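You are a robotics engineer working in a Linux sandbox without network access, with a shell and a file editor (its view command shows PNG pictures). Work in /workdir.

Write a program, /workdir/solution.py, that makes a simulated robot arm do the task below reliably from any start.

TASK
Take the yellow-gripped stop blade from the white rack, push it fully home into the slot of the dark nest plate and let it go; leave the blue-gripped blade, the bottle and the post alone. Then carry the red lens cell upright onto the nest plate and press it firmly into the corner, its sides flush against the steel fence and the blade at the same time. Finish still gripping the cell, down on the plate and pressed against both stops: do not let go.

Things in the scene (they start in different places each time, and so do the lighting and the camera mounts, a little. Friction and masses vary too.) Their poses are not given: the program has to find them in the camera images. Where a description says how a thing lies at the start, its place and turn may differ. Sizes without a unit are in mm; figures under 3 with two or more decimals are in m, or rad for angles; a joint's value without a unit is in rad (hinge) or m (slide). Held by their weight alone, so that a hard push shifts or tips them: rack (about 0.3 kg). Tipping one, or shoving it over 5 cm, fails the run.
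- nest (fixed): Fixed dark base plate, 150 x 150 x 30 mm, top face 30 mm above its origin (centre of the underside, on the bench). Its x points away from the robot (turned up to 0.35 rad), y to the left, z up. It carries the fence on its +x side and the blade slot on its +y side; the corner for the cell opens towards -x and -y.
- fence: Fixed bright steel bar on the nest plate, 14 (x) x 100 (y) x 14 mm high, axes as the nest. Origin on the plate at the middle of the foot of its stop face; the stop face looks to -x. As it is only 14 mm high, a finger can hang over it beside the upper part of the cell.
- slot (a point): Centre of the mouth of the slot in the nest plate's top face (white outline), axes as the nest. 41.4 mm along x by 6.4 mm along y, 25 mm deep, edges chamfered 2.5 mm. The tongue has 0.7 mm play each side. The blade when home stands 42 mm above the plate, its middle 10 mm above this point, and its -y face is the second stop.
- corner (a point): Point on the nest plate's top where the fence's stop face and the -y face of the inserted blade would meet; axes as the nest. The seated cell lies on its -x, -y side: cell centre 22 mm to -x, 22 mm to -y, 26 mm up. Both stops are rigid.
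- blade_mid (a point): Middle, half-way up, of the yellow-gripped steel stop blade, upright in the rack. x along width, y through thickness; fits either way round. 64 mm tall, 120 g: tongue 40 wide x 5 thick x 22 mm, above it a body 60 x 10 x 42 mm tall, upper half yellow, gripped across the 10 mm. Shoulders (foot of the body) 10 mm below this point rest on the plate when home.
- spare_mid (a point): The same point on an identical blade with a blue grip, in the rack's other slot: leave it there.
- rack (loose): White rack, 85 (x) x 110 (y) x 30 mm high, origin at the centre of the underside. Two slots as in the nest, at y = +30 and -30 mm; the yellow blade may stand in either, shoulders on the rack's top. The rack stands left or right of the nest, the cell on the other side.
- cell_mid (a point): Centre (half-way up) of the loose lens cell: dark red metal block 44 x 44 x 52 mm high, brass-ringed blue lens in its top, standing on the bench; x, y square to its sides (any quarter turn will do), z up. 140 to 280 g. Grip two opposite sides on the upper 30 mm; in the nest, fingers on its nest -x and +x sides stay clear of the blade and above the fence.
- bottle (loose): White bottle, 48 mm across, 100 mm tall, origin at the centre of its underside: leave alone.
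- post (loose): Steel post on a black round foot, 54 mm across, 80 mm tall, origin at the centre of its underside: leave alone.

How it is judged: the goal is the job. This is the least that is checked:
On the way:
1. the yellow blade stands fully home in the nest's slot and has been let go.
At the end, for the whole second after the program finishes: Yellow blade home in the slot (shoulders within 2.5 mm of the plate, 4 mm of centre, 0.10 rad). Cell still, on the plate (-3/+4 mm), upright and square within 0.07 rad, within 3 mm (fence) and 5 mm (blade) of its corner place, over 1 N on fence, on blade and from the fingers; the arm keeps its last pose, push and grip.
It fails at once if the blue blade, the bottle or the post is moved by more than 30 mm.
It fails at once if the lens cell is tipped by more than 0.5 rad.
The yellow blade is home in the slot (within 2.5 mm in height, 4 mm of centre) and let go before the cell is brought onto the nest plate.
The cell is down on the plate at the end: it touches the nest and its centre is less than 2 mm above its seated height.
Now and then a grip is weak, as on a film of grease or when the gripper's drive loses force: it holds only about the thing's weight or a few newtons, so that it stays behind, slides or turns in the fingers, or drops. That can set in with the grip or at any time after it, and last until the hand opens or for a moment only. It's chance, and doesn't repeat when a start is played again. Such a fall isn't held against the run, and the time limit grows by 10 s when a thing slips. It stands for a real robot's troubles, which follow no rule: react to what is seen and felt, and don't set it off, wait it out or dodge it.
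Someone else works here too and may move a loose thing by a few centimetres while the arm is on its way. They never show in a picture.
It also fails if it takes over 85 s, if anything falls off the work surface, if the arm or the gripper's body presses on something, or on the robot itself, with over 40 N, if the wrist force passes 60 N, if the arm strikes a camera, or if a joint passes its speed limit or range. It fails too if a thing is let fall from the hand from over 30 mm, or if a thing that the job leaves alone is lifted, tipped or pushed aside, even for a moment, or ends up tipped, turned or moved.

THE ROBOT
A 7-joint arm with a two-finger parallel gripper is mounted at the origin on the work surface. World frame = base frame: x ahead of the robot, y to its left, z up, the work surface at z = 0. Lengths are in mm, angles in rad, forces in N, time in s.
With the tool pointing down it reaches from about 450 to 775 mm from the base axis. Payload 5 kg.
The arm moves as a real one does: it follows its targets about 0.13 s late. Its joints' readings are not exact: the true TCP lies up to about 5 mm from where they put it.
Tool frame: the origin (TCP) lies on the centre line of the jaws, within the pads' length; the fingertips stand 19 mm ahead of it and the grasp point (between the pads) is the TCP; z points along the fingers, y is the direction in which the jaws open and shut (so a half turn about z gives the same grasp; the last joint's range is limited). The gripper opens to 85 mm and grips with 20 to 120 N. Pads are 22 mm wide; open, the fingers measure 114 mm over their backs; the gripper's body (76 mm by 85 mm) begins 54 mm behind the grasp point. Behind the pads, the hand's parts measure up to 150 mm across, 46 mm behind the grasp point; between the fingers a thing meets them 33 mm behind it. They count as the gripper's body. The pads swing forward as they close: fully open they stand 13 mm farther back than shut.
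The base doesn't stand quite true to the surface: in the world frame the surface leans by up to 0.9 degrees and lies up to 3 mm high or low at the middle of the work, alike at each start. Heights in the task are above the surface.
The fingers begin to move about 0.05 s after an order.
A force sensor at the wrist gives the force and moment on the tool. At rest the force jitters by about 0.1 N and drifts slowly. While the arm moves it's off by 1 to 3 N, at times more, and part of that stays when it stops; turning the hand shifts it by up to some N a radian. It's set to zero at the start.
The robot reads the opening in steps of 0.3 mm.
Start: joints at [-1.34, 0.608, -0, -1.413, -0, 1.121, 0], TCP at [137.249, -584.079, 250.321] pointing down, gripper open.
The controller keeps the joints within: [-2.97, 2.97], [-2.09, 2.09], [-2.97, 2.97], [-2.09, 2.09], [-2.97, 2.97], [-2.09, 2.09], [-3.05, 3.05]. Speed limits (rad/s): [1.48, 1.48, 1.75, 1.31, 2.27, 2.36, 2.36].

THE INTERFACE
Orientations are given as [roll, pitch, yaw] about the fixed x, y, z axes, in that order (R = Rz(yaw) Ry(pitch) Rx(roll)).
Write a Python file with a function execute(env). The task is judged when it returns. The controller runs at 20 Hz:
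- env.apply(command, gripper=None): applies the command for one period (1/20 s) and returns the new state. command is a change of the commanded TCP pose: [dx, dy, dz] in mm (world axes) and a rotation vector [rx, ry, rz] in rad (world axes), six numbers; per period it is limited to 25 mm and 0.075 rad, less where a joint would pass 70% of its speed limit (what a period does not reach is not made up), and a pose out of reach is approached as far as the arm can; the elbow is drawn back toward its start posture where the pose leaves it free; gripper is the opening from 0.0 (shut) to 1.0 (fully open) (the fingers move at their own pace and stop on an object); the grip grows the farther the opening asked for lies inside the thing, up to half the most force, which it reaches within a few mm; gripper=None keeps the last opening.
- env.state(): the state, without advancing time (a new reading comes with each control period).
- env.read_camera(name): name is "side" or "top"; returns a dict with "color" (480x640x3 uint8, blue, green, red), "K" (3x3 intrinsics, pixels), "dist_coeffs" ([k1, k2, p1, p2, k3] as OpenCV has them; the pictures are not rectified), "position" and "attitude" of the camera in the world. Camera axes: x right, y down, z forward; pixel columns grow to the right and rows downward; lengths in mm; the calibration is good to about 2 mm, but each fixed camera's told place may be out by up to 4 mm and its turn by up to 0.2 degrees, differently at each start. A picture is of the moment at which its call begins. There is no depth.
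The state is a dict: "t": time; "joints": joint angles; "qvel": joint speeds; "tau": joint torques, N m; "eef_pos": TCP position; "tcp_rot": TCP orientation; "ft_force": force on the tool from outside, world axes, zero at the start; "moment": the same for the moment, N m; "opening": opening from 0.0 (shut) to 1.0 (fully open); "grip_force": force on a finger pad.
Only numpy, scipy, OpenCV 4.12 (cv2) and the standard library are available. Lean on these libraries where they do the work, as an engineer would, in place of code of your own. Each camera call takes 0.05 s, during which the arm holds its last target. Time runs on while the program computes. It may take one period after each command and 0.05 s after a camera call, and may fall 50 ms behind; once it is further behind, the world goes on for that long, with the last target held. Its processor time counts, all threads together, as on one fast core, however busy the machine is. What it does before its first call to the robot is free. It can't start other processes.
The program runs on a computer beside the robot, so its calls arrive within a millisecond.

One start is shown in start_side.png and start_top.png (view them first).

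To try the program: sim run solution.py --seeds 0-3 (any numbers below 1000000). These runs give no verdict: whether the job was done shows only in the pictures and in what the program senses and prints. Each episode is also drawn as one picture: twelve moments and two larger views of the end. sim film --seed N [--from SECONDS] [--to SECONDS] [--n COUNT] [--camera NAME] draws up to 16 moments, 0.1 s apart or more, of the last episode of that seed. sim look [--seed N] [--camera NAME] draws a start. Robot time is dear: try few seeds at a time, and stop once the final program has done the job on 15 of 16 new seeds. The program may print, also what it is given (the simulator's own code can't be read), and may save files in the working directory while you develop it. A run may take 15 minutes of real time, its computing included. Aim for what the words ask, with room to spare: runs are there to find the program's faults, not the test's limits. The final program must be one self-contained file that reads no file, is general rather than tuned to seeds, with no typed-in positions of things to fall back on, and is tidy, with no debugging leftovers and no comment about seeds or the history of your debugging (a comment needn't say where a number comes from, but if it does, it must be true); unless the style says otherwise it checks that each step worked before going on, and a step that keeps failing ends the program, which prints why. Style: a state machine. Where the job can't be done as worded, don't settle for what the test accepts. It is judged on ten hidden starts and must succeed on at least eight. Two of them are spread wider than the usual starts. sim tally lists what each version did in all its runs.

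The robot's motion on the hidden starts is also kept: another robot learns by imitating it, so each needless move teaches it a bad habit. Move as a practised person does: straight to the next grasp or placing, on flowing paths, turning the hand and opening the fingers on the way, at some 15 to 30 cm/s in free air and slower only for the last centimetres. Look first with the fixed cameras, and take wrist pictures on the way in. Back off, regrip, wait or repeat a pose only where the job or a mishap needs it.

View /workdir/start_side.png

View /workdir/start_top.png

```bash
cd /workdir; ls -la; sim --help; sim run --help; sim look --help; sim film --help; nproc; python3 -V
```

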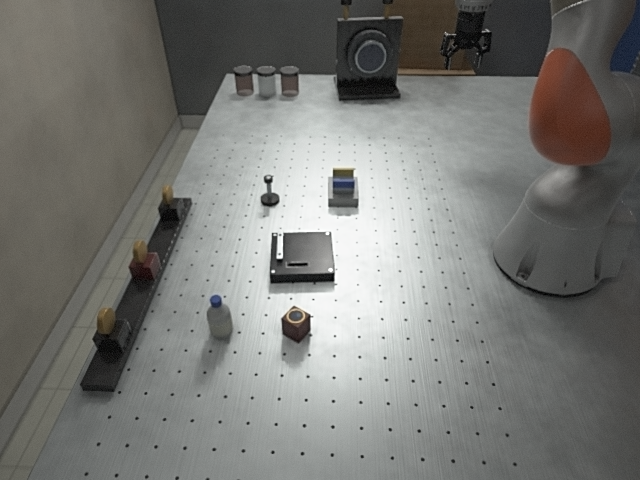

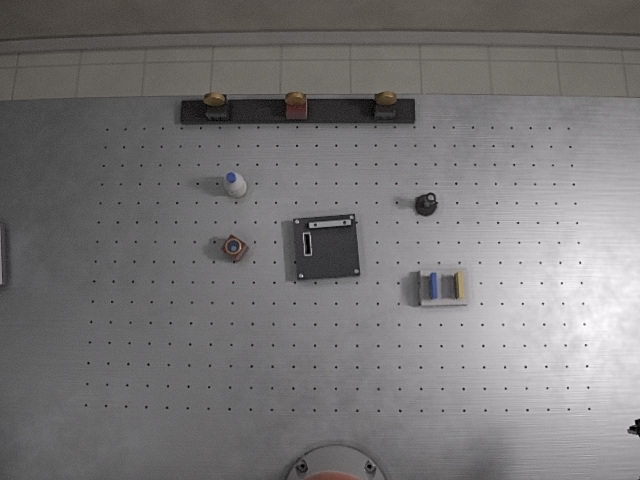

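```text
total 768
drwxr-xr-x  3 agent agent   4096 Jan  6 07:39 .
drwxr-xr-x 23 root  root    4096 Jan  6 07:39 ..
drwxr-xr-x  2 agent agent   4096 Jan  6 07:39 pics
-rw-r--r--  1 agent agent 392712 Jan  1  1970 start_side.png
-rw-r--r--  1 agent agent 379508 Jan  1  1970 start_top.png
usage: sim [-h] {run,look,film,tally} ...

positional arguments:
  {run,look,film,tally}

options:
  -h, --help            show this help message and exit
usage: sim run [-h] [--seeds SEEDS] [--film] program

positional arguments:
  program

options:
  -h, --help     show this help message and exit
  --seeds SEEDS
  --film
usage: sim look [-h] [--seed SEED] [--camera CAMERA]

options:
  -h, --help       show this help message and exit
  --seed SEED
  --camera CAMERA
usage: sim film [-h] [--seed SEED] [--from START] [--to STOP] [--n N]
                [--camera CAMERA]

options:
  -h, --help       show this help message and exit
  --seed SEED
  --from START
  --to STOP
  --n N
  --camera CAMERA
4
Python 3.13.15
```

```bash
cd /workdir; mkdir -p data; cat > grab.py <<'E'
import numpy as np, pickle, time, os
def execute(env):
    s=env.state()
    out={'state':s}
    for n in ('top','side'):
        out[n]=[env.read_camera(n) for i in range(3)]
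    k=len(os.listdir('/workdir/data'))
    name='/workdir/data/g_%d.pkl'%time.time_ns()
    pickle.dump(out,open(name,'wb'))
    print(name)
    print(s)
    for n in ('top','side'):
        print({k:v for k,v in out[n][0].items() if k!='color'})
E
time sim run grab.py --seeds 0-1; ls data pics; sim look --seed 2; sim tally
```

```text
seed 0: ran (1.6 s)
  peaks (forces smoothed over 0.04 s; joint_speed as a share of its limit): {'wrist_N': 0.03, 'joint_speed': 0.0}
  printed:
    /workdir/data/g_1799221225742857894.pkl
    {'t': 0.0, 'joints': array([-1.34000545e+00,  6.07797262e-01,  1.00669636e-05, -1.41319753e+00,
            5.15000733e-08,  1.12058704e+00,  1.00755633e-05]), 'qvel': array([-0.00381711, -0.00198575, -0.00319067, -0.00015431,  0.00170102,
            0.0060934 ,  0.00073527]), 'tau': array([-2.72167397e-01, -5.83439269e+01, -6.69312114e-01,  2.37952120e+01,
           -6.53927875e-01,  1.94207574e-02,  6.09165216e-03]), 'eef_pos': array([ 137.25230697, -584.08317086,  250.32362636]), 'tcp_rot': array([-3.14158686e+00, -1.08150430e-05, -1.34000728e+00]), 'ft_force': array([0., 0., 0.]), 'moment': array([-0.00263328, -0.0017033 , -0.00396087]), 'grip_force': 0.0, 'opening': 1.001592505854801}
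    {'K': array([[568.23936452,   0.        , 317.47200087],
           [  0.        , 568.23936452, 242.2135258 ],
           [  0.        ,   0.        ,   1.        ]]), 'dist_coeffs': array([-0.09915346,  0.        ,  0.        ,  0.        ,  0.        ]), 'position': array([ 336.80787073,   21.01565777, 1367.75092867]), 'attitude': array([-2.95754715e+00, -2.22607771e-03, -1.57668313e+00])}
    {'K': array([[484.40442002,   0.        , 312.15385076],
           [  0.        , 484.40442002, 239.10198308],
           [  0.        ,   0.        ,   1.        ]]), 'dist_coeffs': array([0.0102139, 0.       , 0.       , 0.       , 0.       ]), 'position': array([507.85075557, 883.33519893, 796.55988881]), 'attitude': array([-2.27854005, -0.00977143, -3.0457847 ])}
seed 1: ran (1.6 s)
  peaks (forces smoothed over 0.04 s; joint_speed as a share of its limit): {'wrist_N': 0.03, 'joint_speed': 0.0}
  printed:
    /workdir/data/g_1799221225698964326.pkl
    {'t': 0.0, 'joints': array([-1.33999901e+00,  6.07803156e-01,  1.09679123e-06, -1.41320394e+00,
            1.86849685e-06,  1.12060406e+00, -2.63800507e-06]), 'qvel': array([-0.00325243, -0.00055166,  0.00417668,  0.00318631,  0.00218575,
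            0.00316227,  0.00184158]), 'tau': array([-2.71274848e-01, -5.83372855e+01, -6.66119345e-01,  2.38031179e+01,
           -6.48011790e-01,  2.19715248e-02,  5.98766552e-03]), 'eef_pos': array([ 137.24975772, -584.07521635,  250.31778379]), 'tcp_rot': array([-3.14159034e+00,  1.84954641e-05, -1.33999629e+00]), 'ft_force': array([0., 0., 0.]), 'moment': array([ 0.00390862, -0.00894275,  0.0026458 ]), 'grip_force': 0.0, 'opening': 1.001592505854801}
    {'K': array([[568.23936452,   0.        , 317.47200087],
           [  0.        , 568.23936452, 242.2135258 ],
           [  0.        ,   0.        ,   1.        ]]), 'dist_coeffs': array([-0.09915346,  0.        ,  0.        ,  0.        ,  0.        ]), 'position': array([ 321.66480456,   30.85405528, 1390.31545081]), 'attitude': array([-2.95069836,  0.0029949 , -1.59069891])}
    {'K': array([[484.40442002,   0.        , 312.15385076],
           [  0.        , 484.40442002, 239.10198308],
           [  0.        ,   0.        ,   1.        ]]), 'dist_coeffs': array([0.0102139, 0.       , 0.       , 0.       , 0.       ]), 'position': array([507.29233089, 897.88505582, 810.72192961]), 'attitude': array([-2.28710623,  0.02205976, -3.07712174])}
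2 run
data:
g_1799221225698964326.pkl
g_1799221225742857894.pkl

pics:
picture: /workdir/pics/look_1.png
version 1, grab.py: 2 runs, on seeds 0-1; peak wrist force 0 N, highest fall 0 mm, largest shift of a thing to be left alone 0 mm
The program as it stands hasn't run.

real	0m3.758s
user	0m0.031s
sys	0m0.005s
```

```bash
cd /workdir; sim run grab.py --seeds 2-13 > log_grab.txt; grep -E "^seed|g_" log_grab.txt | paste - - | awk '{print $2,$NF}' | tr -d : | while read s f; do mv $f data/s$s.pkl; done; mv data/g_1799221225742857894.pkl data/s0.pkl; mv data/g_1799221225698964326.pkl data/s1.pkl; ls data; cat > mont.py <<'E'
import pickle,cv2,numpy as np
for n in ('top','side'):
    ims=[pickle.load(open(f'data/s{i}.pkl','rb'))[n][0]['color'] for i in range(12)]
    cv2.imwrite(f'pics/m_{n}.png',np.vstack([np.hstack(ims[i*3:i*3+3]) for i in range(4)]))
E
python3 mont.py
```

View /workdir/pics/m_top.png

View /workdir/pics/m_side.png

```text
s0.pkl
s1.pkl
s10.pkl
s11.pkl
s12.pkl
s13.pkl
s2.pkl
s3.pkl
s4.pkl
s5.pkl
s6.pkl
s7.pkl
s8.pkl
s9.pkl
```

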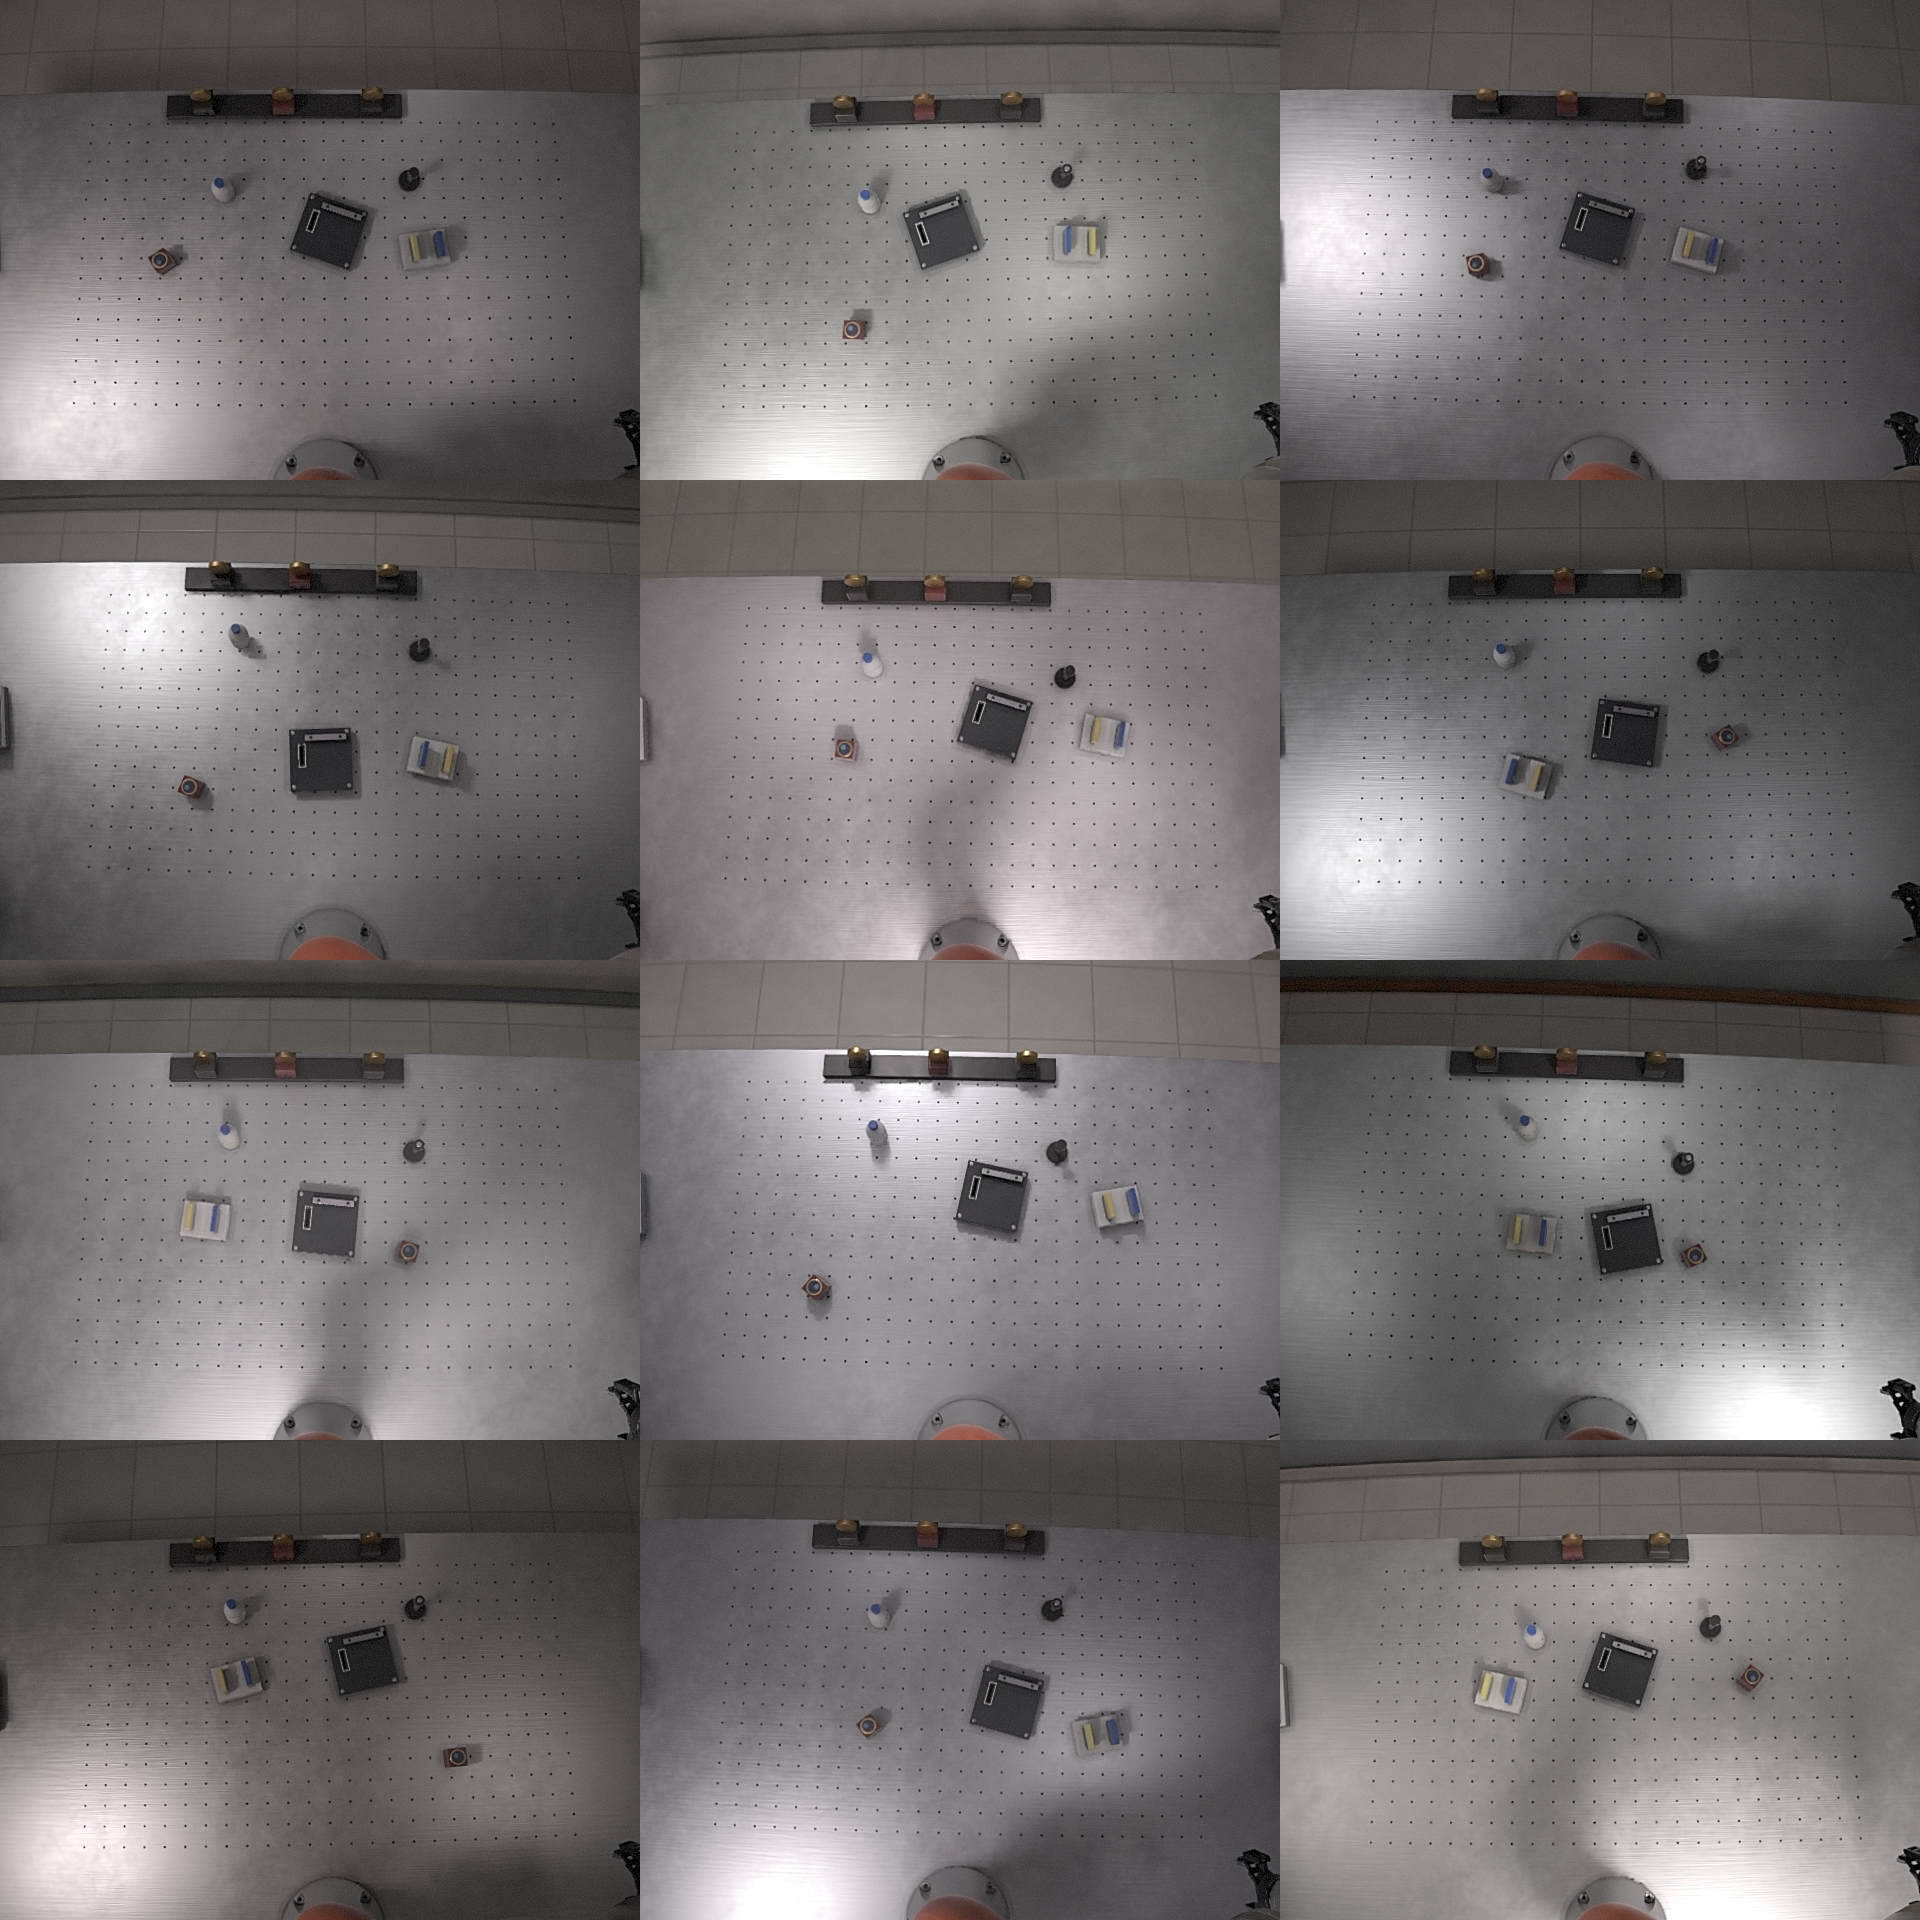

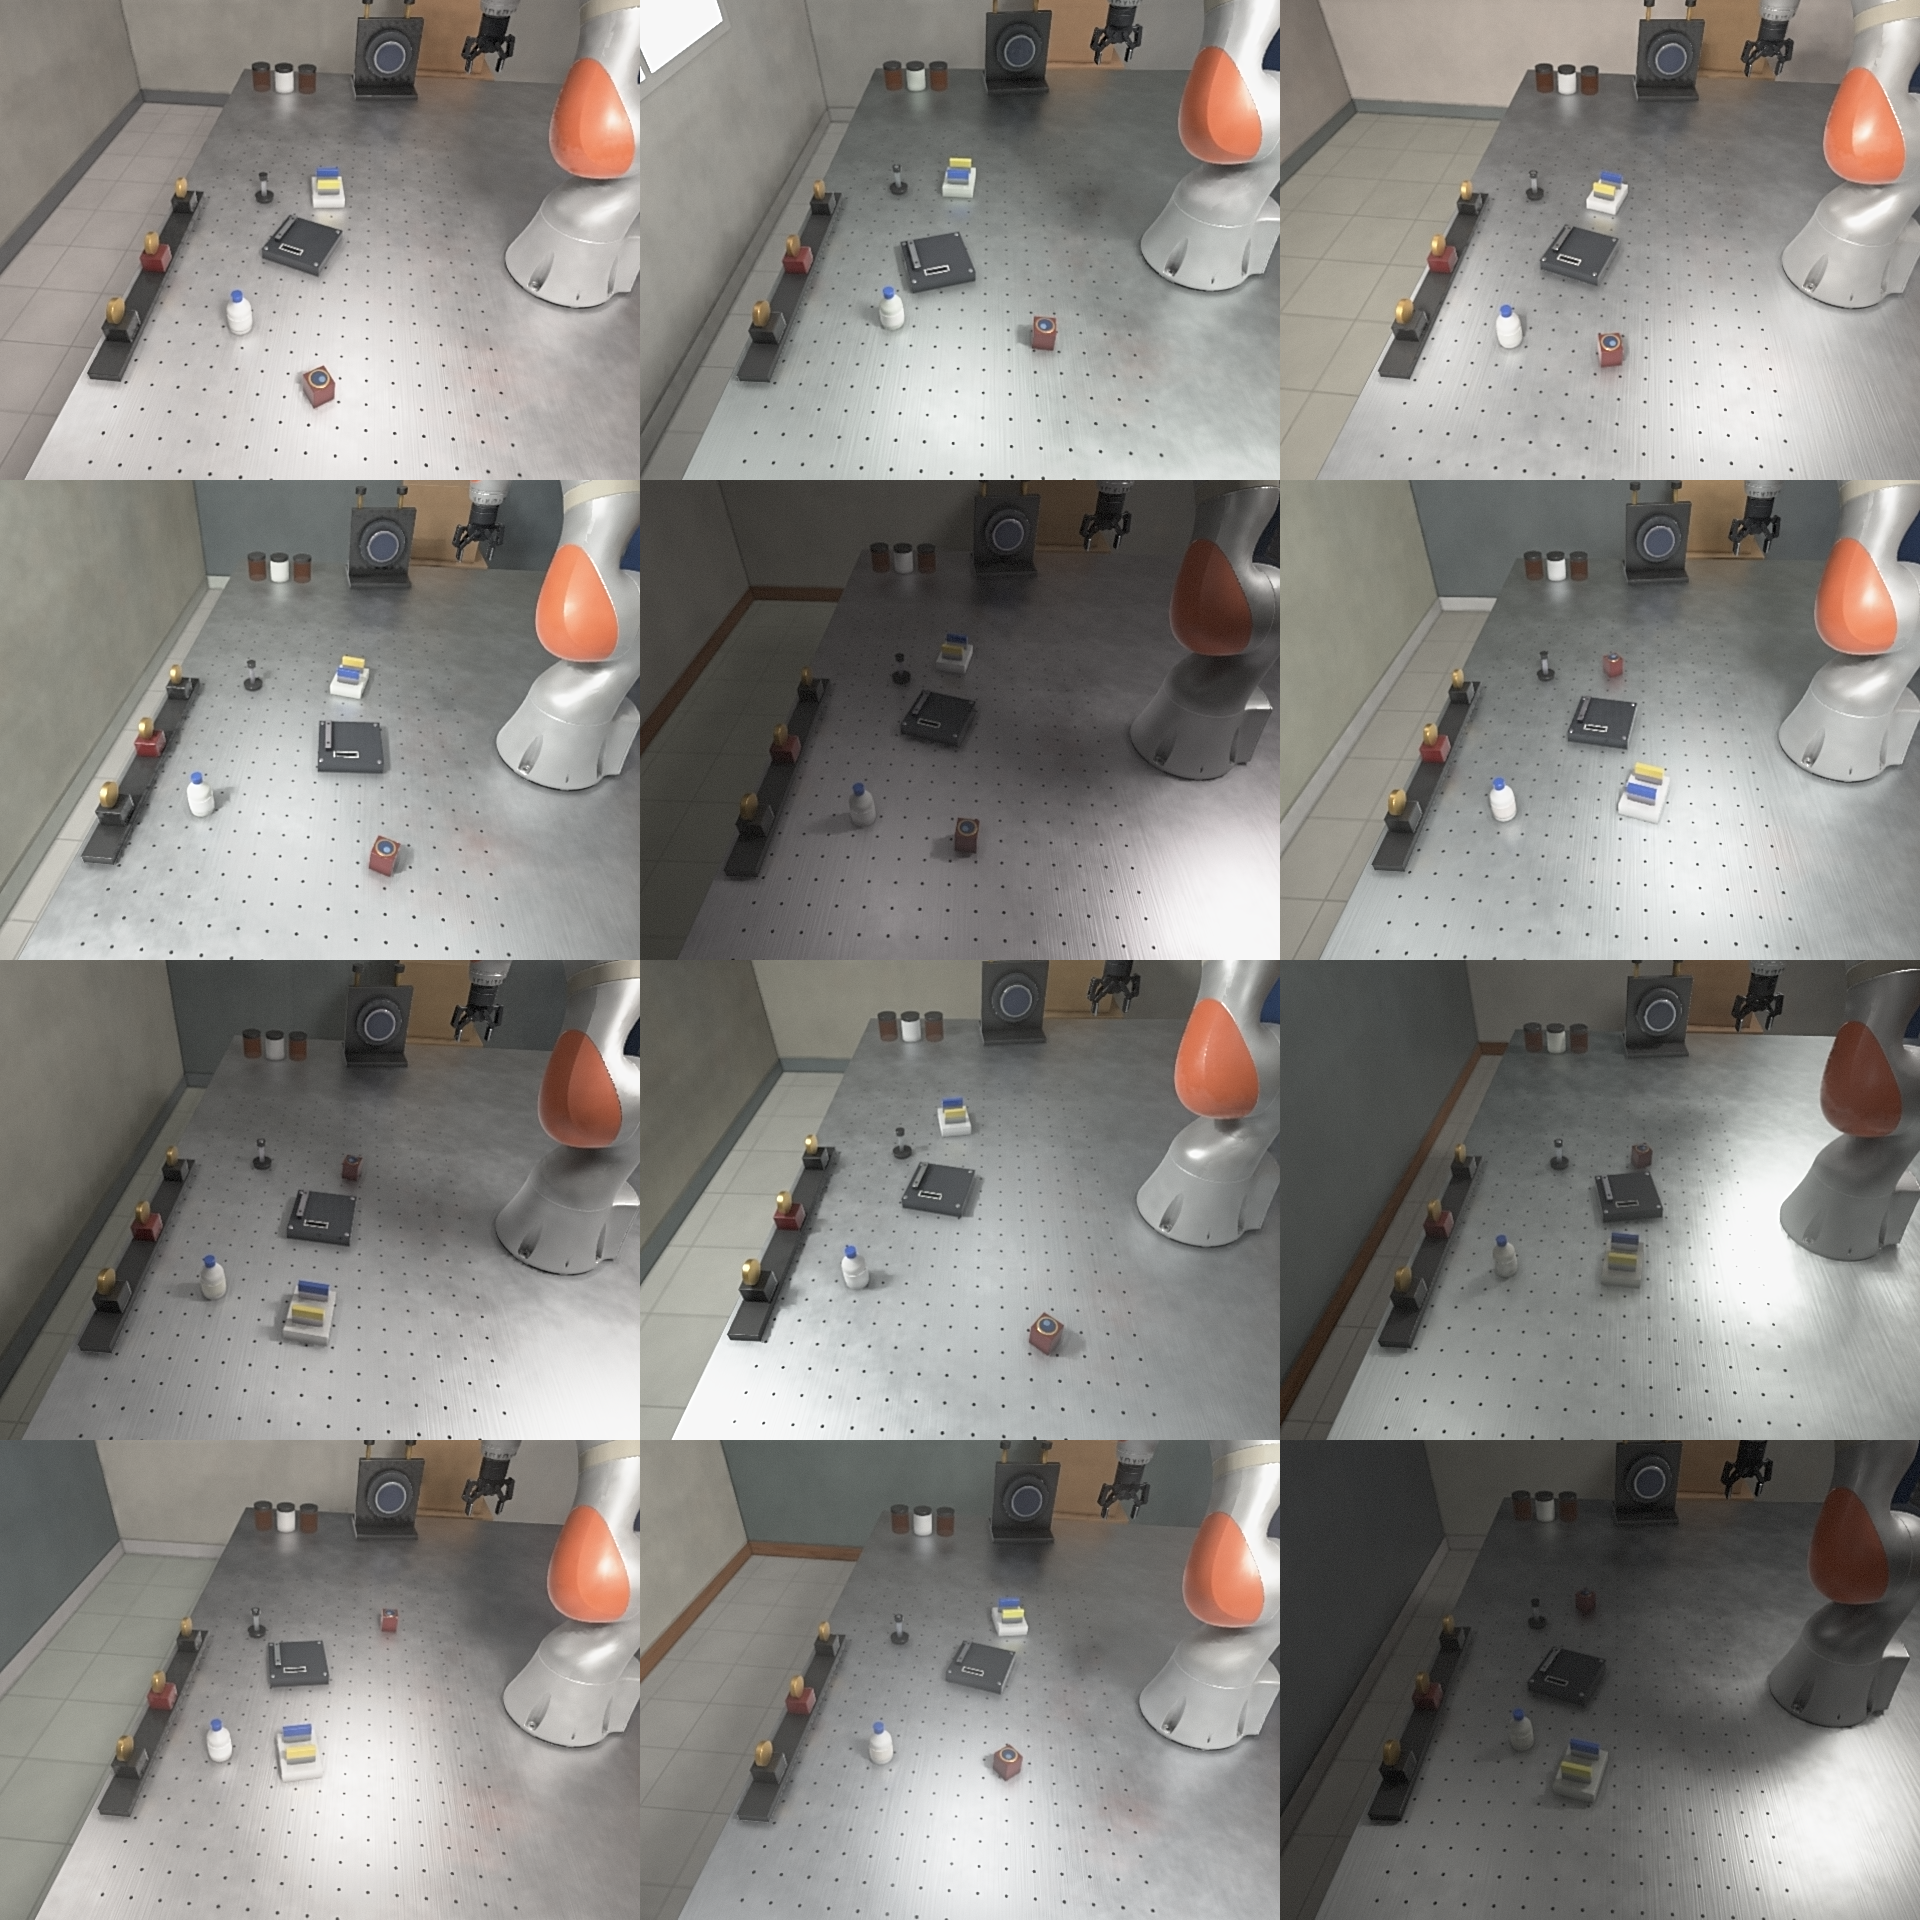

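```bash
cd /workdir; cat > common.py <<'E'
import pickle,cv2,numpy as np
from scipy.spatial.transform import Rotation as Rot
def load(i): return pickle.load(open(f'/workdir/data/s{i}.pkl','rb'))
def proj(c,P):
    R=Rot.from_euler('xyz',c['attitude']).as_matrix()
    q=(np.asarray(P,float)-c['position'])@R
    xy=q[...,:2]/q[...,2:]
    xy=xy*(1+c['dist_coeffs'][0]*(xy**2).sum(-1,keepdims=True))
    return xy*c['K'][0,0]+c['K'][:2,2]
def ortho(c,z,x0,x1,y0,y1,res,img=None):
    xs=np.arange(x1,x0,-res);ys=np.arange(y1,y0,-res)
    X,Y=np.meshgrid(xs,ys,indexing='ij')
    uv=proj(c,np.stack([X,Y,np.full_like(X,z)],-1)).astype(np.float32)
    return cv2.remap(c['color'] if img is None else img,uv[...,0],uv[...,1],cv2.INTER_CUBIC)
E
cat > z.py <<'E'
from common import *
rows=[]
for i in (0,3,9):
    d=load(i)
    rows.append(np.hstack([ortho(d['top'][0],30,400,750,-380,450,0.8)]))
cv2.imwrite('pics/z.png',np.clip(np.vstack(rows)*1.5,0,255))
rows=[]
for i in (0,6):
    d=load(i)
    rows.append(cv2.resize(d['side'][0]['color'][150:410,220:420],None,fx=4,fy=4,interpolation=cv2.INTER_CUBIC))
cv2.imwrite('pics/z2.png',np.hstack(rows))
d=load(0)
for n in ('top','side'):
  a,b=d[n][0]['color'].astype(float),d[n][1]['color'].astype(float);print((a-b).std()/1.414, (a-b).mean())
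E
python3 z.py
```

View /workdir/pics/z.png

View /workdir/pics/z2.png

```text
2.660261580981517 -0.0005881076388888889
1.6782643183129613 0.0020681423611111113
[ WARN:0@0.403] global loadsave.cpp:1063 imwrite_ Unsupported depth image for selected encoder is fallbacked to CV_8U.
```

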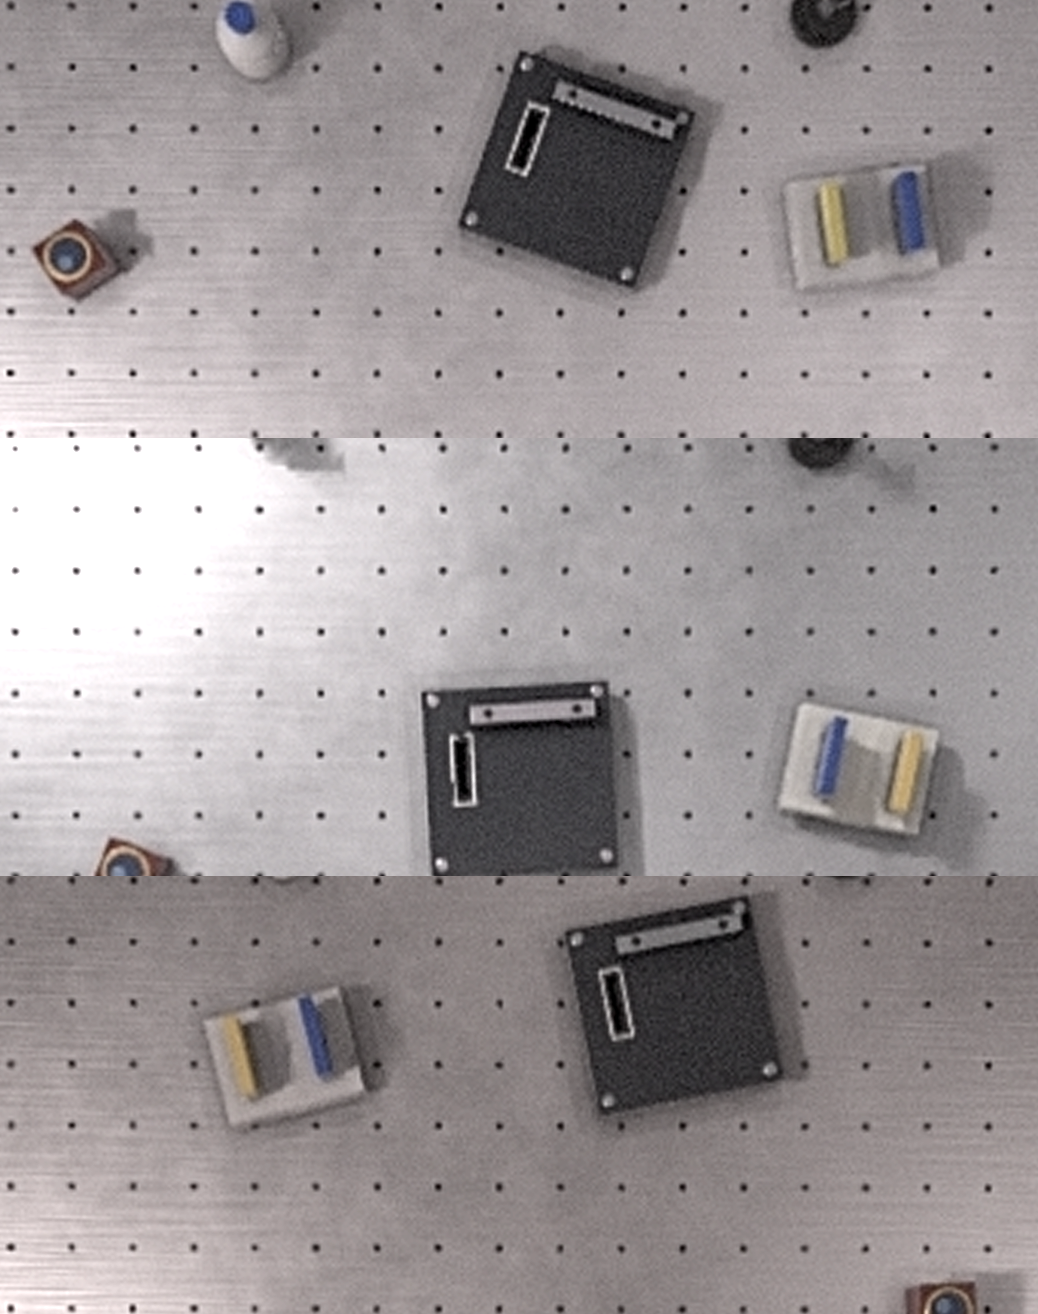

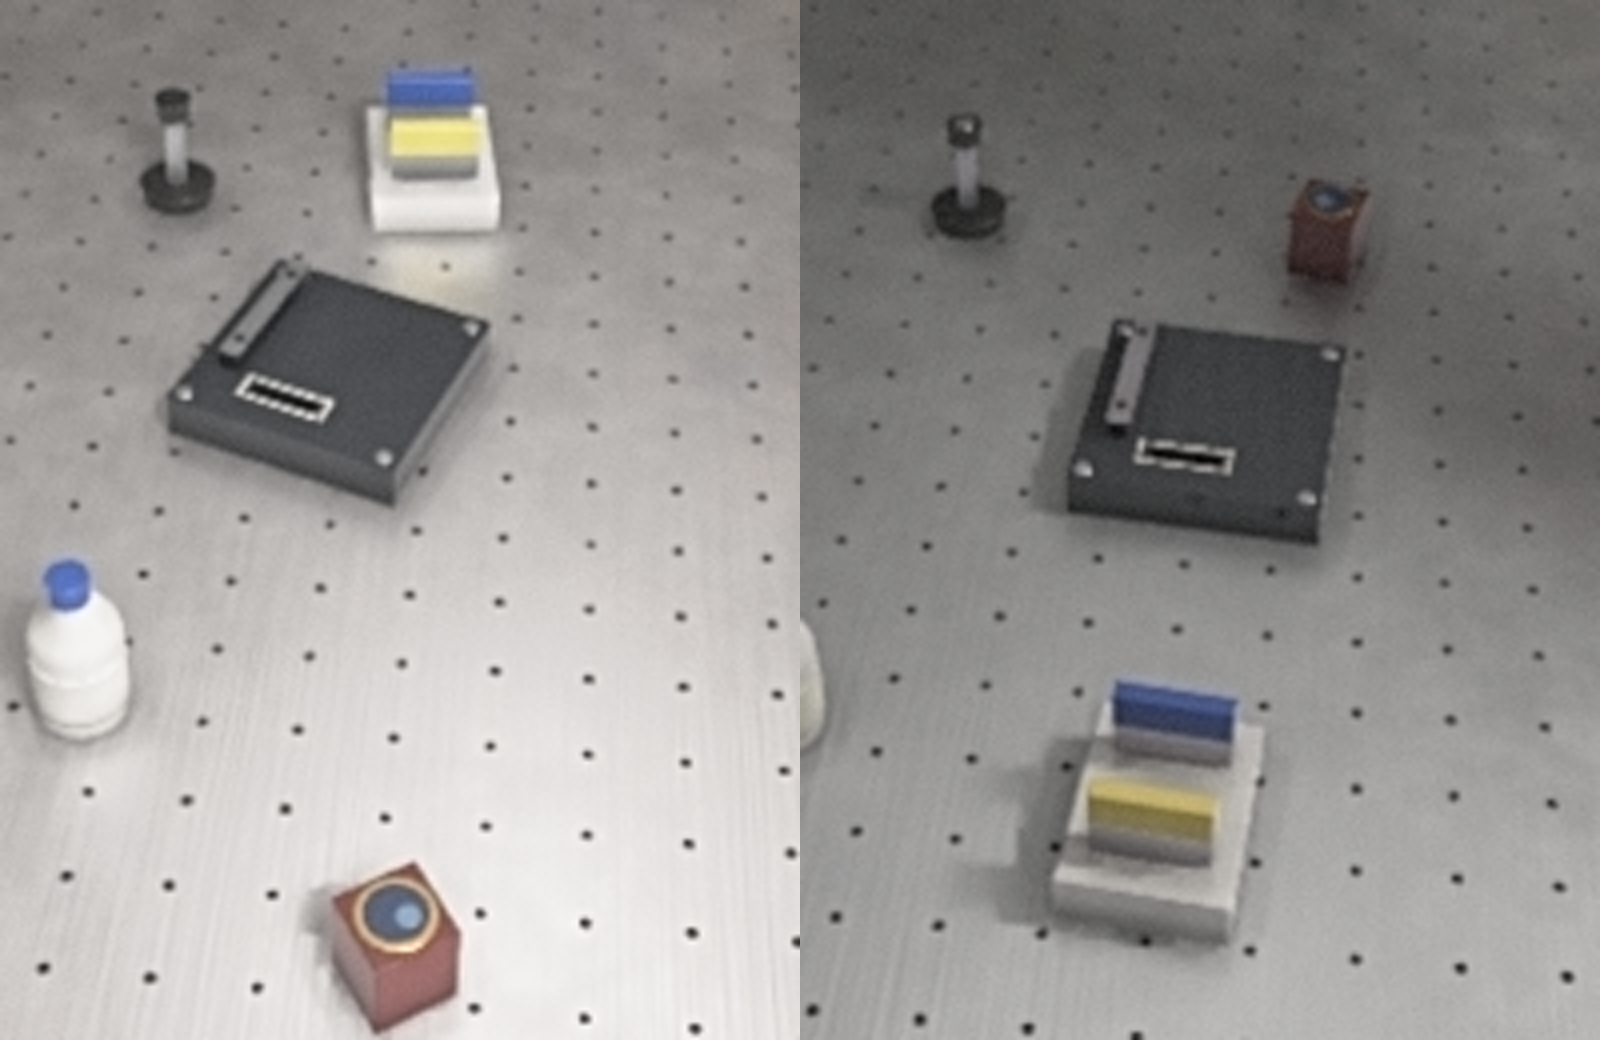

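```bash
cd /workdir; cat > grid.py <<'E'
from common import *
import time
np.set_printoptions(precision=2,suppress=True,linewidth=200)
def holes(c):
    g=cv2.cvtColor(c['color'],cv2.COLOR_BGR2GRAY).astype(np.float32)
    bg=cv2.medianBlur(g.astype(np.uint8),7).astype(np.float32)
    d=cv2.GaussianBlur((bg-g)/(bg+10),(0,0),0.8)
    n,lab,st,_=cv2.connectedComponentsWithStats((d>0.1).astype(np.uint8))
    w=np.maximum(d-0.1,0).ravel();l=lab.ravel();v,u=np.indices(g.shape)
    s=np.bincount(l,w)+1e-9
    uv=np.stack([np.bincount(l,w*u.ravel())/s,np.bincount(l,w*v.ravel())/s],1)
    ok=(st[:,4]>=3)&(st[:,2]<=6)&(st[:,3]<=6)
    return uv[ok]
def back(c,uv,z):
    R=Rot.from_euler('xyz',c['attitude']).as_matrix()
    xy=cv2.undistortPoints(uv.reshape(-1,1,2),c['K'],c['dist_coeffs']).reshape(-1,2)
    r=np.c_[xy,np.ones(len(xy))]@R.T
    return c['position']+r*((z-c['position'][2])/r[:,2])[:,None]
res={'top':[],'side':[]}
for i in range(14):
  d=load(i)
  for n in ('top','side'):
    c=d[n][0];uv=holes(c);P=back(c,uv,0)
    ok=(P[:,0]>150)&(P[:,0]<900)&(abs(P[:,1])<600);uv=uv[ok];P=P[ok]
    ph=np.angle(np.exp(2j*np.pi*P[:,:2]/50).mean(0))*50/2/np.pi
    ph0=np.array([0,25.]) if 0 else ph
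    G=np.round((P[:,:2]-ph)/50)*50
    if ph[0]<-12: G[:,0]-=50
    if ph[1]<-12: G[:,1]-=50
    G=np.c_[G,np.zeros(len(G))]
    e=(P[:,:2]-ph+25)%50-25
    ok=np.linalg.norm(e,axis=1)<10
    _,rv,tv,inl=cv2.solvePnPRansac(G[ok],uv[ok],c['K'],c['dist_coeffs'],reprojectionError=0.8)
    inl=inl.ravel()
    rv,tv=cv2.solvePnPRefineLM(G[ok][inl],uv[ok][inl],c['K'],c['dist_coeffs'],rv,tv)
    err=cv2.projectPoints(G[ok][inl],rv,tv,c['K'],c['dist_coeffs'])[0][:,0]-uv[ok][inl]
    R=Rot.from_euler('xyz',c['attitude']).as_matrix()
    Rb=R@cv2.Rodrigues(rv)[0]; tb=R@tv.ravel()+c['position']
    mid=Rb@[550,0,0]+tb
    o=np.r_[mid,np.degrees(Rot.from_matrix(Rb).as_rotvec())];res[n].append(o)
    print(i,n,len(P),len(inl),ph,err.std(0),o)
for n in res: print(n,np.mean(res[n],0),np.std(res[n],0))
E
python3 grid.py
```

```text
0 top 345 34 [3.88 1.64] [0.13 0.09] [553.59   1.46   4.35  -0.21  -4.2   -0.12]
0 side 223 202 [-1.35  4.17] [0.08 0.06] [548.62  -0.06  -4.94   0.08  -0.09  -0.02]
1 top 360 33 [-3.03  8.05] [0.05 0.06] [547.23   7.62  -3.38   0.18  -0.17   0.03]
1 side 191 176 [-0.13  2.21] [0.09 0.06] [549.67  -0.82  -3.85  -0.03  -0.18  -0.05]
2 top 346 33 [6.02 0.51] [0.15 0.16] [555.33   0.72   7.48  -0.54  -3.72  -0.  ]
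2 side 192 176 [7.1  7.14] [0.08 0.06] [557.13   3.32  -4.57   0.07  -0.49   0.11]
3 top 342 42 [ 0.82 -2.98] [0.05 0.07] [550.75  -2.73   0.75  -0.19  -0.1   -0.01]
3 side 187 171 [-0.07  0.75] [0.08 0.07] [549.62   0.43   0.64  -0.23  -0.29  -0.07]
4 top 363 34 [-3.3 -1.3] [0.06 0.06] [547.22  -1.17  -4.67  -0.07   0.16  -0.21]
4 side 208 178 [0.58 4.23] [0.09 0.07] [551.03  -0.21  -5.86   0.11  -0.21   0.12]
5 top 381 39 [-1.04  0.34] [0.04 0.09] [549.4    0.33  -3.12  -0.01  -0.42  -0.18]
5 side 197 181 [0.82 2.29] [0.08 0.07] [550.85  -0.17  -2.8    0.09  -0.31   0.05]
6 top 358 35 [-1.11 -2.42] [0.06 0.06] [548.79  -1.98  -0.62  -0.23  -0.39   0.13]
6 side 202 177 [0.64 2.69] [0.11 0.09] [550.16   2.07  -0.63  -0.05  -0.42  -0.06]
7 top 349 32 [-0.98 -1.78] [0.06 0.06] [549.2   -1.6   -2.6   -0.15   0.02   0.12]
7 side 215 196 [1.55 2.07] [0.09 0.06] [551.66   1.12  -1.03  -0.04  -0.27   0.14]
8 top 345 41 [ 0.67 -1.41] [0.05 0.06] [550.43  -1.55  -0.61  -0.01  -0.38  -0.1 ]
8 side 209 180 [-1.49 -3.47] [0.1  0.08] [548.22  -4.07  -0.33  -0.11  -0.18  -0.04]
9 top 332 39 [5.39 1.3 ] [0.06 0.07] [555.3    1.29  -1.3   -0.02  -0.38  -0.11]
9 side 219 188 [1.66 9.25] [0.08 0.06] [552.53   2.87  -8.23   0.18  -0.15   0.19]
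10 top 361 43 [ 0.24 -0.47] [0.06 0.05] [550.32  -0.63  -2.95   0.1   -0.57  -0.18]
10 side 194 176 [-0.74  6.48] [0.09 0.07] [549.37   4.03  -3.74   0.14  -0.16   0.03]
11 top 360 36 [-4.78 -0.58] [0.05 0.06] [545.3   -0.49  -2.25  -0.15   0.5    0.09]
11 side 195 159 [ 3.26 -0.48] [0.09 0.08] [553.5   -0.85  -0.55   0.05  -0.25   0.11]
12 top 345 42 [0.87 2.63] [0.05 0.06] [551.13   2.35  -3.17   0.06  -0.48  -0.14]
12 side 206 191 [1.9  2.96] [0.11 0.08] [552.47   2.68  -0.25  -0.05  -0.23   0.24]
13 top 338 37 [3.09 1.02] [0.17 0.11] [552.67   1.     2.15  -0.04  -1.33  -0.  ]
13 side 217 198 [-2.22  1.36] [0.08 0.07] [547.93   0.32  -1.07   0.01  -0.08   0.02]
top [550.48   0.33  -0.71  -0.09  -0.82  -0.05] [2.87 2.48 3.26 0.17 1.35 0.11]
side [550.91   0.76  -2.66   0.01  -0.24   0.06] [2.37 2.04 2.51 0.11 0.11 0.09]
```

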